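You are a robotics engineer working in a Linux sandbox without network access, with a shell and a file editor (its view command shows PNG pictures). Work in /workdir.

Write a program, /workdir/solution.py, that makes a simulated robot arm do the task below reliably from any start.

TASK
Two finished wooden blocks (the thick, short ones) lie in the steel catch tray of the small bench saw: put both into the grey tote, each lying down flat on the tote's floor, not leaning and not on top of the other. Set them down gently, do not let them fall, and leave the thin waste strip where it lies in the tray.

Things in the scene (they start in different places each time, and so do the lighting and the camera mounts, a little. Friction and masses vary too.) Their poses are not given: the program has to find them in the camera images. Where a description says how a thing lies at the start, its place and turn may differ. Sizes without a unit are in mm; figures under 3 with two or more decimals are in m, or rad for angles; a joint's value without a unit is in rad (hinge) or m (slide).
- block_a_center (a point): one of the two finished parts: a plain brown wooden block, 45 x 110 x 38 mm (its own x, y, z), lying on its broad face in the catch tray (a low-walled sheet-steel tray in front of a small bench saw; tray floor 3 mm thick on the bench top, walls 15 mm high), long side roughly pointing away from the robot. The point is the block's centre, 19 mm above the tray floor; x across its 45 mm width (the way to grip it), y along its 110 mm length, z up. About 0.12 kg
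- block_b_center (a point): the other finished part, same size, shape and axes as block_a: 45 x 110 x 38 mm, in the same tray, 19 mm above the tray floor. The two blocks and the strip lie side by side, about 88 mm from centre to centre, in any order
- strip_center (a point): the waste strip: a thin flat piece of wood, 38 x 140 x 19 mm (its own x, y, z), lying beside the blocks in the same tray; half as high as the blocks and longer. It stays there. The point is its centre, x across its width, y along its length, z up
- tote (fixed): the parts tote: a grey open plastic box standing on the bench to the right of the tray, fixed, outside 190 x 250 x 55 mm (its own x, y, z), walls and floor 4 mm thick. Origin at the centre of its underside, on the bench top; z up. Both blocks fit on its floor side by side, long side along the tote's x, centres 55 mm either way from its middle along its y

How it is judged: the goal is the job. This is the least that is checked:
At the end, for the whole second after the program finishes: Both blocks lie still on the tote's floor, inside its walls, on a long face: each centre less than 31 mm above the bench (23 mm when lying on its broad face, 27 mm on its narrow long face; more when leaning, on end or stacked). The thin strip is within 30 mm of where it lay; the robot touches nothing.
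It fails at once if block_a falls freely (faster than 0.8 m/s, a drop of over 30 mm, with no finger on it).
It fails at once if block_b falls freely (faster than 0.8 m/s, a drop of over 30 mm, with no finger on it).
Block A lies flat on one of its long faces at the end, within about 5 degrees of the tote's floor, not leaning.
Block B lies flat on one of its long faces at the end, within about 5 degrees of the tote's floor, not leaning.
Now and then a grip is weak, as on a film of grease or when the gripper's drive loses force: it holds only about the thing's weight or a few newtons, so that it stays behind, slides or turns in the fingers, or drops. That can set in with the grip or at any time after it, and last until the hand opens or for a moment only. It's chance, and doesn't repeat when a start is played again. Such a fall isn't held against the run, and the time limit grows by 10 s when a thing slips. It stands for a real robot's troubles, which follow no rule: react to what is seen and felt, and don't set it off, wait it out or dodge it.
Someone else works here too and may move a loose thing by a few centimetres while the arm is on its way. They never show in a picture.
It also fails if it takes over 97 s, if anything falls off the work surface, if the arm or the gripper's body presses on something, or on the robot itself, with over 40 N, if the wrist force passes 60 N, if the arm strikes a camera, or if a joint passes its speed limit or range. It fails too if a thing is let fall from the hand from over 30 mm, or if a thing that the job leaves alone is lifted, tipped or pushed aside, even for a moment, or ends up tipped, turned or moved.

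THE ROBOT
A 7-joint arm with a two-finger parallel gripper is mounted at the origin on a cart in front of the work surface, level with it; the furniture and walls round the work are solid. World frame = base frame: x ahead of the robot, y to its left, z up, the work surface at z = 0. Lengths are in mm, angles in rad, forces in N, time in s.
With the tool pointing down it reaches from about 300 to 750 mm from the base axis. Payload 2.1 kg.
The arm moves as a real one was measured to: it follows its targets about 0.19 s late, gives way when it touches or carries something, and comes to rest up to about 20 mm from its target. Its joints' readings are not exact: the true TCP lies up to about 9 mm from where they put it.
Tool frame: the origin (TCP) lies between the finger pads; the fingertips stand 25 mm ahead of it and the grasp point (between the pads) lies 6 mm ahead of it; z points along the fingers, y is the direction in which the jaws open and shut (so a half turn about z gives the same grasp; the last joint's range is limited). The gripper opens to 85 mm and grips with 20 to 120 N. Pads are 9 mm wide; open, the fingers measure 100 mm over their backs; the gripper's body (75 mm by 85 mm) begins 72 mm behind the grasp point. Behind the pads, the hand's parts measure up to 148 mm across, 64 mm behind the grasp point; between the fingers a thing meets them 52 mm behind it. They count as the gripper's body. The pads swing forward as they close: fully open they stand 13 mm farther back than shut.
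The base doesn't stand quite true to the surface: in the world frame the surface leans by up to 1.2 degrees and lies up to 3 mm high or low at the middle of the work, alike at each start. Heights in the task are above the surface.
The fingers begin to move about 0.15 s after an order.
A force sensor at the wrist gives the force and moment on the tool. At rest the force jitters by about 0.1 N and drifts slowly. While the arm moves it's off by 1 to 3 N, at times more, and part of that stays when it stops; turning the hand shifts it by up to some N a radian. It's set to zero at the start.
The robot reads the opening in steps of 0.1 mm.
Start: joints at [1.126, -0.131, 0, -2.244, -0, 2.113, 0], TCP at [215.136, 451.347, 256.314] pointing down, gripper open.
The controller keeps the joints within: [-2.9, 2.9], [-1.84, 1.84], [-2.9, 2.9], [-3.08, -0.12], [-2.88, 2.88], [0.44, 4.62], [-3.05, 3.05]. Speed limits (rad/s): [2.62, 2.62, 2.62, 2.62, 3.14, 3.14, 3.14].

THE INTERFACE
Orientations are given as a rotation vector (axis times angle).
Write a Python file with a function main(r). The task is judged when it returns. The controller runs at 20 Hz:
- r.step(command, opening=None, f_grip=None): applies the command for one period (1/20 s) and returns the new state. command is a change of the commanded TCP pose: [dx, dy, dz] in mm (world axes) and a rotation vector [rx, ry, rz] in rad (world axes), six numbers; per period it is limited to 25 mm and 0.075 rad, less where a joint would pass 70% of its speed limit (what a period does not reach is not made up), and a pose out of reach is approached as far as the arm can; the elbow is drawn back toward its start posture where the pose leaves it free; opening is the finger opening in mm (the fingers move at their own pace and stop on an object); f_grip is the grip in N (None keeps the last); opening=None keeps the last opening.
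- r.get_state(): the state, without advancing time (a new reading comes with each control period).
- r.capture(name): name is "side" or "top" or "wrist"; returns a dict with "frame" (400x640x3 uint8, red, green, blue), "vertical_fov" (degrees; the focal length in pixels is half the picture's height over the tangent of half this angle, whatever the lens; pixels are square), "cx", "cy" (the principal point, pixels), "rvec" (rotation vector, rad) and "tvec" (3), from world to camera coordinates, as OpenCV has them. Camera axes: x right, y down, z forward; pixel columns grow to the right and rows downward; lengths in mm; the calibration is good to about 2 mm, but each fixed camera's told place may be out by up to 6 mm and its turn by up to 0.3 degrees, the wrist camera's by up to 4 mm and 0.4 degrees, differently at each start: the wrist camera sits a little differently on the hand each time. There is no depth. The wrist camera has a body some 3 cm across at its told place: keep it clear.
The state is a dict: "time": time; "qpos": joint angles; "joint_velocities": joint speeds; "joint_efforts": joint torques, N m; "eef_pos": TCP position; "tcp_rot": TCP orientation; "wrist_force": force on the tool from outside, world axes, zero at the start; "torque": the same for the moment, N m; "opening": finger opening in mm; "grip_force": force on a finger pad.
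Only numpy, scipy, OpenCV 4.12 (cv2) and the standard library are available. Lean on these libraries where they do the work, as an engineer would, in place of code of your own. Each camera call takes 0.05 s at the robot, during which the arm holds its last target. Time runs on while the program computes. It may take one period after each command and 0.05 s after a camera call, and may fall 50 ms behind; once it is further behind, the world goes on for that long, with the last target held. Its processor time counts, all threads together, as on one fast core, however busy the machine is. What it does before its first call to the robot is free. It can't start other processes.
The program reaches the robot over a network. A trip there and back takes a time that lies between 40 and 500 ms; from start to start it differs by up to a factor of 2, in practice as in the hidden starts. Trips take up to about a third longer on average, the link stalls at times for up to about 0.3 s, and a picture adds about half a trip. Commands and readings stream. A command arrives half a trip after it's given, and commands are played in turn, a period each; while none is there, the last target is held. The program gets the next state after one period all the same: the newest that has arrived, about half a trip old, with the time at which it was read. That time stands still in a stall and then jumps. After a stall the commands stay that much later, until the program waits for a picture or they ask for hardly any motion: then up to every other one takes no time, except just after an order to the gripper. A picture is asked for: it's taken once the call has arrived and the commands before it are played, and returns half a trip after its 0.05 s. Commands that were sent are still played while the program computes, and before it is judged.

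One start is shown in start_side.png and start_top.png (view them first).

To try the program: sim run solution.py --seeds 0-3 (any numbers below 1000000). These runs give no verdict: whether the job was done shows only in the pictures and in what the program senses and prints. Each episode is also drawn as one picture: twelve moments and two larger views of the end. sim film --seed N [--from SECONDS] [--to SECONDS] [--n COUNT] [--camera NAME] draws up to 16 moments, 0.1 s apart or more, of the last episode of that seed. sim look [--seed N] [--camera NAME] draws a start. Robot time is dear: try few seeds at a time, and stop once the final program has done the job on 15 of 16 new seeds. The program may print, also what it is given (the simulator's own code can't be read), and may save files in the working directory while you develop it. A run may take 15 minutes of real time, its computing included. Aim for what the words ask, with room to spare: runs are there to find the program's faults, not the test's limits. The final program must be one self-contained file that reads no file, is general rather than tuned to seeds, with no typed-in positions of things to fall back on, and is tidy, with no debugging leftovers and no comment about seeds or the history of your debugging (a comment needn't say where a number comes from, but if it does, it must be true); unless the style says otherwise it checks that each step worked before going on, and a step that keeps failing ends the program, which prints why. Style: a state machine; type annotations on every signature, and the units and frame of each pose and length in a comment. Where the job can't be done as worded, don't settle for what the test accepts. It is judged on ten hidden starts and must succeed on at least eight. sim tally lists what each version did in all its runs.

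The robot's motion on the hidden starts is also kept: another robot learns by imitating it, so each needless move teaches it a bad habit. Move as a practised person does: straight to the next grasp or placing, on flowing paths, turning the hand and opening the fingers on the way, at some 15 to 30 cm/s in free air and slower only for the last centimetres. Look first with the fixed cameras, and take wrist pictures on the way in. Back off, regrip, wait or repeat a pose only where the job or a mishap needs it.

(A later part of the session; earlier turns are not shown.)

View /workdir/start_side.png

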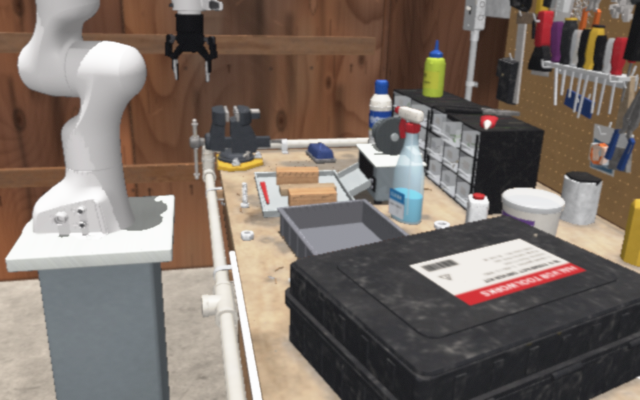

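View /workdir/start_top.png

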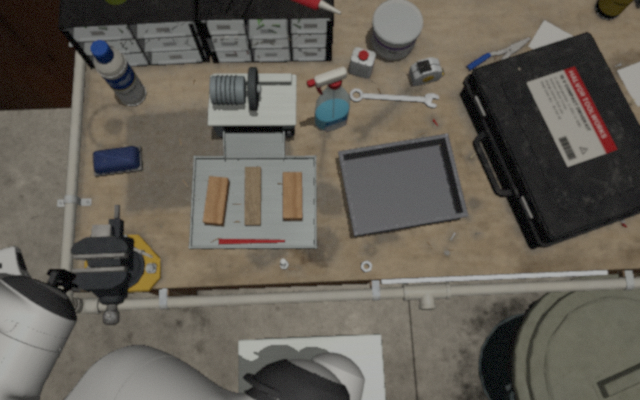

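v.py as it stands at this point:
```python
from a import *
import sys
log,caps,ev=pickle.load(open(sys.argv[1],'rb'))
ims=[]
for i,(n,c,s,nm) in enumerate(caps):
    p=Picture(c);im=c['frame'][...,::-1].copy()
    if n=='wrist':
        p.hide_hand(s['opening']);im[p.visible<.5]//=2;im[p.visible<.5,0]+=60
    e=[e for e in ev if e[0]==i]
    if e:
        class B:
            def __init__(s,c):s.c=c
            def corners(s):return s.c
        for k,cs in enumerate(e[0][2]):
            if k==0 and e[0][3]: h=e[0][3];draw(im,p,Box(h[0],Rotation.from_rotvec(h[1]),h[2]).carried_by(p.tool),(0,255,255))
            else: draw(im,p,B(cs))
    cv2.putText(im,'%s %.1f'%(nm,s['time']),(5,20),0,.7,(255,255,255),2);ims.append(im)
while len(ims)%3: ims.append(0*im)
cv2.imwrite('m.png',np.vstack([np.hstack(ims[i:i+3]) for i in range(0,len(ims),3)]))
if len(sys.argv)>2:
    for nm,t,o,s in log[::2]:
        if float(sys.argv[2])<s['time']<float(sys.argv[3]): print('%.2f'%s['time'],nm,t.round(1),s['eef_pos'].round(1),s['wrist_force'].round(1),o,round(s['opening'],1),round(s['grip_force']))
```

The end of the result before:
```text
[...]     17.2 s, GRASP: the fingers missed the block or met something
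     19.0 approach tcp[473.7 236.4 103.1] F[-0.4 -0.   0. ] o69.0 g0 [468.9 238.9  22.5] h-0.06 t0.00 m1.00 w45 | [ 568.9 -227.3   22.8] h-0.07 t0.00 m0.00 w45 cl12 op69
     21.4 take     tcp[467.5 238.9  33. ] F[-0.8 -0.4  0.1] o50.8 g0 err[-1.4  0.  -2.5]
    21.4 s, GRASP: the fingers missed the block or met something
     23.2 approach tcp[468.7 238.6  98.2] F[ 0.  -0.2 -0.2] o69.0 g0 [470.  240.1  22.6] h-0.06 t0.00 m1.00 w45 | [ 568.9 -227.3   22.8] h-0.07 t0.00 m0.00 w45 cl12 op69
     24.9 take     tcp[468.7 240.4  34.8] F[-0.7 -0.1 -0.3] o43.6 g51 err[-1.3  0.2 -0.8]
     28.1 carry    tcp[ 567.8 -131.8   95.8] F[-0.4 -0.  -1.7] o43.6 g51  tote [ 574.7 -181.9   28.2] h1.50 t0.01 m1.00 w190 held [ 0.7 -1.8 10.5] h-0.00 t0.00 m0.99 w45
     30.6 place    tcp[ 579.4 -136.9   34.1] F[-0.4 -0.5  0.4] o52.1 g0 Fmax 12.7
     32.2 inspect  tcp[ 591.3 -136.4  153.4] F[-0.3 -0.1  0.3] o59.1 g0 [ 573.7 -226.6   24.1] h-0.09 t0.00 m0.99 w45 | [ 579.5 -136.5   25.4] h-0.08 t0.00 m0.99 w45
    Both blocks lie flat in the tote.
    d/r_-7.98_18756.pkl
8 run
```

```bash
cd /workdir; sed -i 's/log\[::2\]/log/' v.py; python3 v.py d/r_-9.79_18626.pkl 9.3 10.8; cp m.png m2.png; echo; python3 v.py d/r_-7.98_18756.pkl 15.5 17.4;python3 v.py d/r_-7.98_18756.pkl 6 11.3 | awk 'NR%4==0'; echo; python3 v.py d/r_16.22_18712.pkl 14.4 15.7
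```

View /workdir/m.png

View /workdir/m2.png

```text
9.35 place [ 510.  -266.6   34.3] [ 510.1 -264.6   67. ] [-0.2  0.  -0.7] 0.0 43.3 52
9.40 place [ 510.  -266.6   33.1] [ 509.9 -264.6   60.5] [ 0.2 -0.  -1.9] 0.0 43.3 52
9.45 place [ 510.  -266.6   31.8] [ 509.8 -264.3   54.5] [ 0.4 -0.5 -1.9] 0.0 43.3 52
9.50 place [ 510.  -266.6   30.6] [ 509.8 -264.    49.2] [ 0.9  0.3 -1.3] 0.0 43.3 52
9.53 place [ 510.  -266.6   29.3] [ 509.9 -263.8   46.9] [ 0.9  0.2 -1.6] 0.0 43.3 52
9.57 place [ 510.  -266.6   28.1] [ 510.  -263.5   43.3] [ 0.6 -0.  -1.6] 0.0 43.3 52
9.62 place [ 510.  -266.6   26.8] [ 510.3 -263.4   40.8] [-12.8   6.2  45.8] 0.0 43.3 59
9.72 place [ 510.  -266.6   27.9] [ 512.  -264.    41.5] [ 0.4 -0.  -0.7] 59.0 43.3 52
9.77 place [ 510.  -266.6   30.7] [ 512.4 -264.    41.2] [ 0.1  0.  -0.6] 59.0 43.3 52
9.82 place [ 510.  -266.6   34.2] [ 512.6 -264.    41. ] [-0.1  0.2  0.2] 59.0 43.3 52
9.82 place [ 510.  -266.6   37.6] [ 512.7 -264.1   41. ] [-0.1  0.1  1.8] 59.0 43.3 52
9.83 place [ 510.  -266.6   40.1] [ 512.7 -264.1   41. ] [-1.1  0.4  3.2] 59.0 43.3 53
9.83 place [ 510.  -266.6   40.8] [ 512.7 -264.1   41. ] [-1.1  0.4  3.2] 59.0 43.3 53
9.83 place [ 510.  -266.6   42.8] [ 512.7 -264.1   41. ] [-1.1  0.4  3.2] 59.0 43.3 53
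9.98 place [ 510.  -266.6   44.8] [ 513.  -264.3   41. ] [-1.3  0.3  4.2] 59.0 43.3 53
10.13 place [ 510.  -266.6   46.8] [ 513.4 -264.5   41. ] [-2.2  0.3  7.2] 59.0 43.3 53
10.15 place [ 510.  -266.6   48.8] [ 513.4 -264.5   40.9] [-2.2  0.3  7.4] 59.0 43.3 53
10.18 place [ 510.  -266.6   50.8] [ 513.5 -264.5   40.9] [-2.3  0.3  8. ] 59.0 43.3 53
10.23 place [ 510.  -266.6   52.8] [ 513.7 -264.6   41. ] [-2.4  0.6  8.7] 59.0 43.3 53
10.28 place [ 510.  -266.6   54.8] [ 513.8 -264.7   40.9] [-2.4  0.7  8.3] 59.0 43.3 53
10.36 place [ 510.  -266.6   56.8] [ 513.9 -264.7   41. ] [-2.4  0.5  8.3] 59.0 43.3 53
10.41 place [ 510.  -266.6   58.8] [ 513.9 -264.8   41. ] [-2.2  0.4  7.3] 59.0 43.3 53
10.46 place [ 510.  -266.6   60.8] [ 514.  -264.6   40.5] [ 0.1 -0.2  0.3] 59.0 49.3 0
10.50 approach [ 510.  -266.6   62. ] [ 514.  -264.2   39.6] [-0.3 -0.8 -0.3] 59.0 55.5 0
10.55 approach [ 510.  -266.6   65.2] [ 513.9 -263.5   38.9] [ 0.2 -0.3 -0.3] 59.0 58.8 0
10.57 approach [ 510.  -266.6   70.2] [ 514.  -263.2   38.7] [ 0.2  0.  -0.6] 59.0 58.9 0
10.68 approach [ 510.  -266.5   76.5] [ 515.3 -262.9   39.3] [ 0.1 -0.2  0.4] 59.0 59.1 0
10.73 approach [ 510.  -265.3   83.6] [ 516.2 -263.1   39.9] [ 0.  -0.1  0.2] 59.0 59.1 0
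10.78 approach [ 509.9 -262.7   91.3] [ 517.2 -263.5   40.6] [ 0.  -0.1  0.5] 59.0 59.1 0

15.54 take [467.4 238.1  35.2] [468.8 237.5  85.2] [-0.8 -0.   0.2] 0.0 69.0 0
15.59 take [467.4 238.1  35.2] [469.  237.5  79.4] [-0.1 -0.1 -0.1] 0.0 69.0 0
15.64 take [467.4 238.1  35.2] [469.1 237.4  73.3] [-1.4 -0.5  0.6] 0.0 69.0 0
15.69 take [467.4 238.1  35.2] [469.1 237.3  67. ] [ 0.5 -0.7 -0.3] 0.0 69.0 0
15.74 take [467.4 238.1  35.2] [469.  237.1  60.7] [ 0.2 -0.3  0.2] 0.0 69.0 0
15.78 take [467.4 238.1  35.2] [468.7 237.   55.6] [-0.1 -0.6 -0.1] 0.0 69.0 0
15.83 take [467.4 238.1  35.2] [468.4 236.8  50. ] [-0.2 -0.6 -0.1] 0.0 69.0 0
15.88 take [467.4 238.1  35.2] [468.1 236.7  45. ] [-0.9  0.  -0.9] 0.0 69.0 0
15.93 take [467.4 238.1  35.2] [467.7 236.6  41. ] [-1.1  0.5 -0. ] 0.0 69.0 0
15.94 take [467.4 238.1  35.2] [467.7 236.6  40.4] [-0.9  0.4 -0.2] 0.0 69.0 0
15.97 take [467.4 238.1  35.2] [467.5 236.6  38.4] [-0.7  0.  -0.2] 0.0 69.0 0
16.02 take [467.4 238.1  35.2] [467.5 236.6  36.3] [-0.2 -0.2 -0.3] 0.0 69.0 0
16.07 take [467.4 238.1  35.2] [467.7 236.7  35.3] [-0.5 -0.2 -0.1] 0.0 69.0 0
16.12 take [467.4 238.1  35.2] [468.  236.8  35. ] [-0.7 -0.4 -0.3] 0.0 68.5 0
16.12 take [467.4 238.1  35.2] [468.  236.8  35. ] [-0.7 -0.4 -0.3] 0.0 68.5 0
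16.15 take [467.4 238.1  35.2] [468.3 236.8  35.2] [-0.5 -0.4 -0.3] 0.0 65.5 0
16.20 take [467.4 238.1  35.2] [468.9 237.1  35.5] [-0.6 -0.3 -0.5] 0.0 58.1 0
16.25 take [467.4 238.1  35.2] [469.4 237.3  35.8] [-0.3 -0.2 -0.3] 0.0 50.6 0
16.30 take [467.4 238.1  35.2] [470.  237.5  36.3] [-7.5 -2.2 18.5] 0.0 43.6 49
16.46 take [467.4 238.1  35.9] [471.1 237.8  37. ] [-0.6  0.1 -1.4] 69.00422710139114 43.5 51
16.54 take [467.4 238.1  36.3] [471.1 237.6  36.7] [-1.3 -0.1  1.9] 69.00422710139114 43.5 52
16.59 take [467.4 238.1  38.3] [471.1 237.7  36.7] [-0.2  0.  -0.8] 69.00422710139114 44.0 34
16.64 take [467.4 238.1  40.3] [471.1 237.6  36.7] [-0.6 -0.1 -0.2] 69.00422710139114 44.2 29
16.68 take [467.4 238.1  42.3] [471.1 237.6  36.6] [-0.8 -0.1  0.7] 69.00422710139114 44.2 28
16.73 take [467.4 238.1  44.3] [471.1 237.6  36.6] [-1.  -0.   1.4] 69.00422710139114 44.2 28
16.78 take [467.4 238.1  46.3] [471.1 237.6  36.6] [-1.1 -0.   1.6] 69.00422710139114 44.2 28
16.83 take [467.4 238.1  48.3] [471.1 237.6  36.6] [-1.  -0.1  1.5] 69.00422710139114 44.2 28
16.85 take [467.4 238.1  50.3] [471.1 237.6  36.6] [-1.  -0.   1.5] 69.00422710139114 44.2 28
16.90 take [467.4 238.1  52.3] [471.2 237.6  36.6] [-1.1  0.   1.7] 69.00422710139114 44.2 28
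16.95 take [467.4 238.1  54.3] [471.2 237.6  36.6] [-1.2 -0.   1.6] 69.00422710139114 44.2 28
17.00 take [467.4 238.1  56.3] [471.2 237.7  36.6] [-1.   0.   1.5] 69.00422710139114 44.2 28
17.07 take [467.4 238.1  56.3] [471.3 237.7  36.6] [-1.  -0.1  1.7] 69.00422710139114 44.2 28
17.12 take [467.4 238.1  56.3] [471.3 237.6  36.6] [-0.9  0.   1.4] 69.00422710139114 44.2 28
17.17 take [467.4 238.1  56.3] [471.4 237.5  36.6] [-0.3 -0.   0.3] 69.00422710139114 50.2 0
17.23 approach [467.4 238.1  57.4] [471.8 237.2  36.7] [-0.6 -0.   0.5] 69.00422710139114 60.2 0
17.28 approach [467.4 238.1  60.7] [472.2 237.1  36.9] [-0.3 -0.1  0.4] 69.00422710139114 67.5 0
17.33 approach [467.4 238.1  65.8] [472.9 237.2  37.3] [-0.6 -0.   0.5] 69.00422710139114 68.9 0
17.38 approach [467.4 238.1  72.1] [473.6 237.4  37.8] [-0.7 -0.1  0.2] 69.00422710139114 69.0 0
6.16 carry [473.   56.7  67.5] [473.1  58.7  38.6] [-0.5 -0.3 -0.9] 0.0 43.4 51
6.40 carry [474.   53.7 103.1] [472.9  59.2  38.4] [-0.4 -0.1 -1. ] 0.0 44.4 18
6.59 carry [482.4  28.6 124.4] [472.7  59.5  38.2] [-0.5 -0.1 -0.8] 0.0 44.4 18
6.79 carry [497.  -15.2 125. ] [475.8  59.5  42.4] [-0.1 -0.5 -2.3] 0.0 44.4 18
7.01 carry [515.  -69.4 125. ] [480.4  60.1  71.7] [-0.8  0.2 -2.1] 0.0 44.4 18
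7.09 carry [ 533.8 -125.8  125. ] [482.2  59.   88.2] [-1.8  0.3 -0.2] 0.0 44.4 18
7.34 carry [ 550.6 -176.   125. ] [490.8  33.  124.1] [0.4 1.5 0.5] 0.0 44.4 18
7.50 carry [ 562.5 -211.8  124.3] [498.3  -3.2 128.5] [-1.   0.7 -0.2] 0.0 44.4 18
7.72 carry [ 566.9 -224.9  108.2] [513.1 -65.7 129.6] [-1.5  0.3 -1.9] 0.0 44.4 18
8.82 place [ 563.1 -221.9   98.5] [ 563.  -220.7   99.3] [-0.   0.  -1.4] 0.0 44.4 18
9.03 place [ 567.9 -229.    83.5] [ 564.6 -221.2  100.7] [-0.3  0.  -1. ] 0.0 44.4 18
9.20 place [ 567.9 -229.    60.1] [ 564.8 -221.5  100.9] [-0.3 -0.1 -0.8] 0.0 44.4 18
9.43 place [ 567.9 -229.    42.8] [ 564.9 -221.8  100.5] [-0.6  0.4 -0.3] 0.0 44.4 18
9.60 place [ 567.9 -229.    38.2] [ 567.  -225.4   94.3] [-0.5 -0.6 -0.9] 0.0 44.4 18
9.82 place [ 567.9 -229.    33.2] [ 567.3 -227.8   69.9] [-1.2 -0.4 -1.3] 0.0 44.4 18
10.03 place [ 567.9 -229.    28.2] [ 566.7 -227.    46.6] [ 0.1  0.3 -1.5] 0.0 44.4 18
10.23 place [ 567.9 -229.    23.2] [ 567.8 -226.7   39.7] [-1.2  0.2  1.3] 0.0 44.5 18
10.42 place [ 567.9 -229.    18.2] [ 568.8 -226.8   39.7] [-1.2  0.   1.4] 0.0 44.5 18
10.65 place [ 567.9 -229.    30.8] [ 569.8 -226.9   37.8] [-0.6 -0.5  2.1] 59.0 44.5 18
10.72 place [ 567.9 -229.    39.7] [ 570.1 -226.9   36.3] [-0.5 -0.2  2. ] 59.0 44.5 18
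11.04 place [ 567.9 -229.    47.7] [ 572.3 -227.1   33. ] [-0.1 -0.2  1.4] 59.0 45.3 0
11.21 approach [ 567.9 -229.    59.3] [ 571.6 -226.1   30.6] [-2.4  1.1  4.4] 59.0 58.9 2

14.42 take [426.  130.9  38. ] [421.9 130.5  58.1] [-0.4 -0.3  0.2] 0.0 69.0 0
14.47 take [426.  130.9  38. ] [421.5 130.5  52.4] [0.4 0.  0.4] 0.0 69.0 0
14.50 take [426.  130.9  38. ] [421.3 130.5  49. ] [0.1 0.  0.4] 0.0 69.0 0
14.55 take [426.  130.9  38. ] [421.2 130.6  44.6] [0.2 0.  0.5] 0.0 69.0 0
14.61 take [426.  130.9  38. ] [421.2 130.7  40.4] [ 0.1 -0.2 -0.3] 0.0 69.0 0
14.66 take [426.  130.9  38. ] [421.2 130.8  37.6] [-0.3 -0.1 -0.9] 0.0 69.0 0
14.71 take [426.  130.9  38. ] [421.3 131.   35.6] [-0.2 -0.1 -0.1] 0.0 69.0 0
14.76 take [426.  130.9  38. ] [421.4 131.2  34.5] [-0.3  0.2 -0.6] 0.0 69.0 0
14.81 take [426.  130.9  38. ] [421.7 131.3  34. ] [-0.1  0.2 -0.6] 0.0 69.0 0
14.88 take [426.  130.9  38. ] [422.3 131.4  34.1] [-0.2  0.2 -0. ] 0.0 61.8 0
14.93 take [426.  130.9  38. ] [422.7 131.5  34.3] [0.  0.3 0.3] 0.0 54.4 0
14.97 take [426.  130.9  38. ] [423.1 131.7  34.4] [0.2 0.5 0.5] 0.0 48.2 0
15.00 take [426.  130.9  38. ] [423.4 131.8  34.8] [-5.8 -1.2 23.2] 0.0 43.7 48
15.05 take [426.  130.9  38. ] [424.6 132.2  35.8] [ 0.9  0.5 -0.6] 69.02358847663291 43.5 51
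15.11 take [426.  130.9  40. ] [424.7 132.2  35.6] [-0.4  0.1 -1.3] 69.02358847663291 43.5 51
15.16 take [426.  130.9  42. ] [424.5 132.1  35.3] [-0.1  0.2 -1.1] 69.02358847663291 43.5 51
15.21 take [426.  130.9  44. ] [424.3 131.9  35. ] [-0.7  0.4  2.8] 69.02358847663291 43.5 52
15.26 take [426.  130.9  46. ] [424.4 131.9  35. ] [-0.4  0.2  1.2] 69.02358847663291 43.5 52
15.31 take [426.  130.9  48. ] [424.4 131.9  34.9] [-0.7  0.3  2.3] 69.02358847663291 43.5 52
15.36 take [426.  130.9  50. ] [424.4 131.9  34.9] [-0.9  0.3  2.6] 69.02358847663291 43.5 52
15.41 take [426.  130.9  52. ] [424.4 132.   34.9] [-0.8  0.3  2.7] 69.02358847663291 43.5 52
15.46 take [426.  130.9  54. ] [424.4 132.   34.9] [-0.9  0.3  2.5] 69.02358847663291 43.5 52
15.52 take [426.  130.9  56. ] [424.4 132.   34.9] [-0.7  0.2  2.4] 69.02358847663291 43.5 52
15.57 take [426.  130.9  58. ] [424.5 131.9  34.9] [0.  0.1 0.2] 69.02358847663291 49.5 0
15.62 approach [426.  130.9  59.2] [424.7 131.8  35. ] [-0.3 -0.2  0.2] 69.02358847663291 56.9 0
15.67 approach [426.  130.9  62.5] [425.1 131.8  35.1] [-0.1  0.   0.3] 69.02358847663291 64.5 0
```

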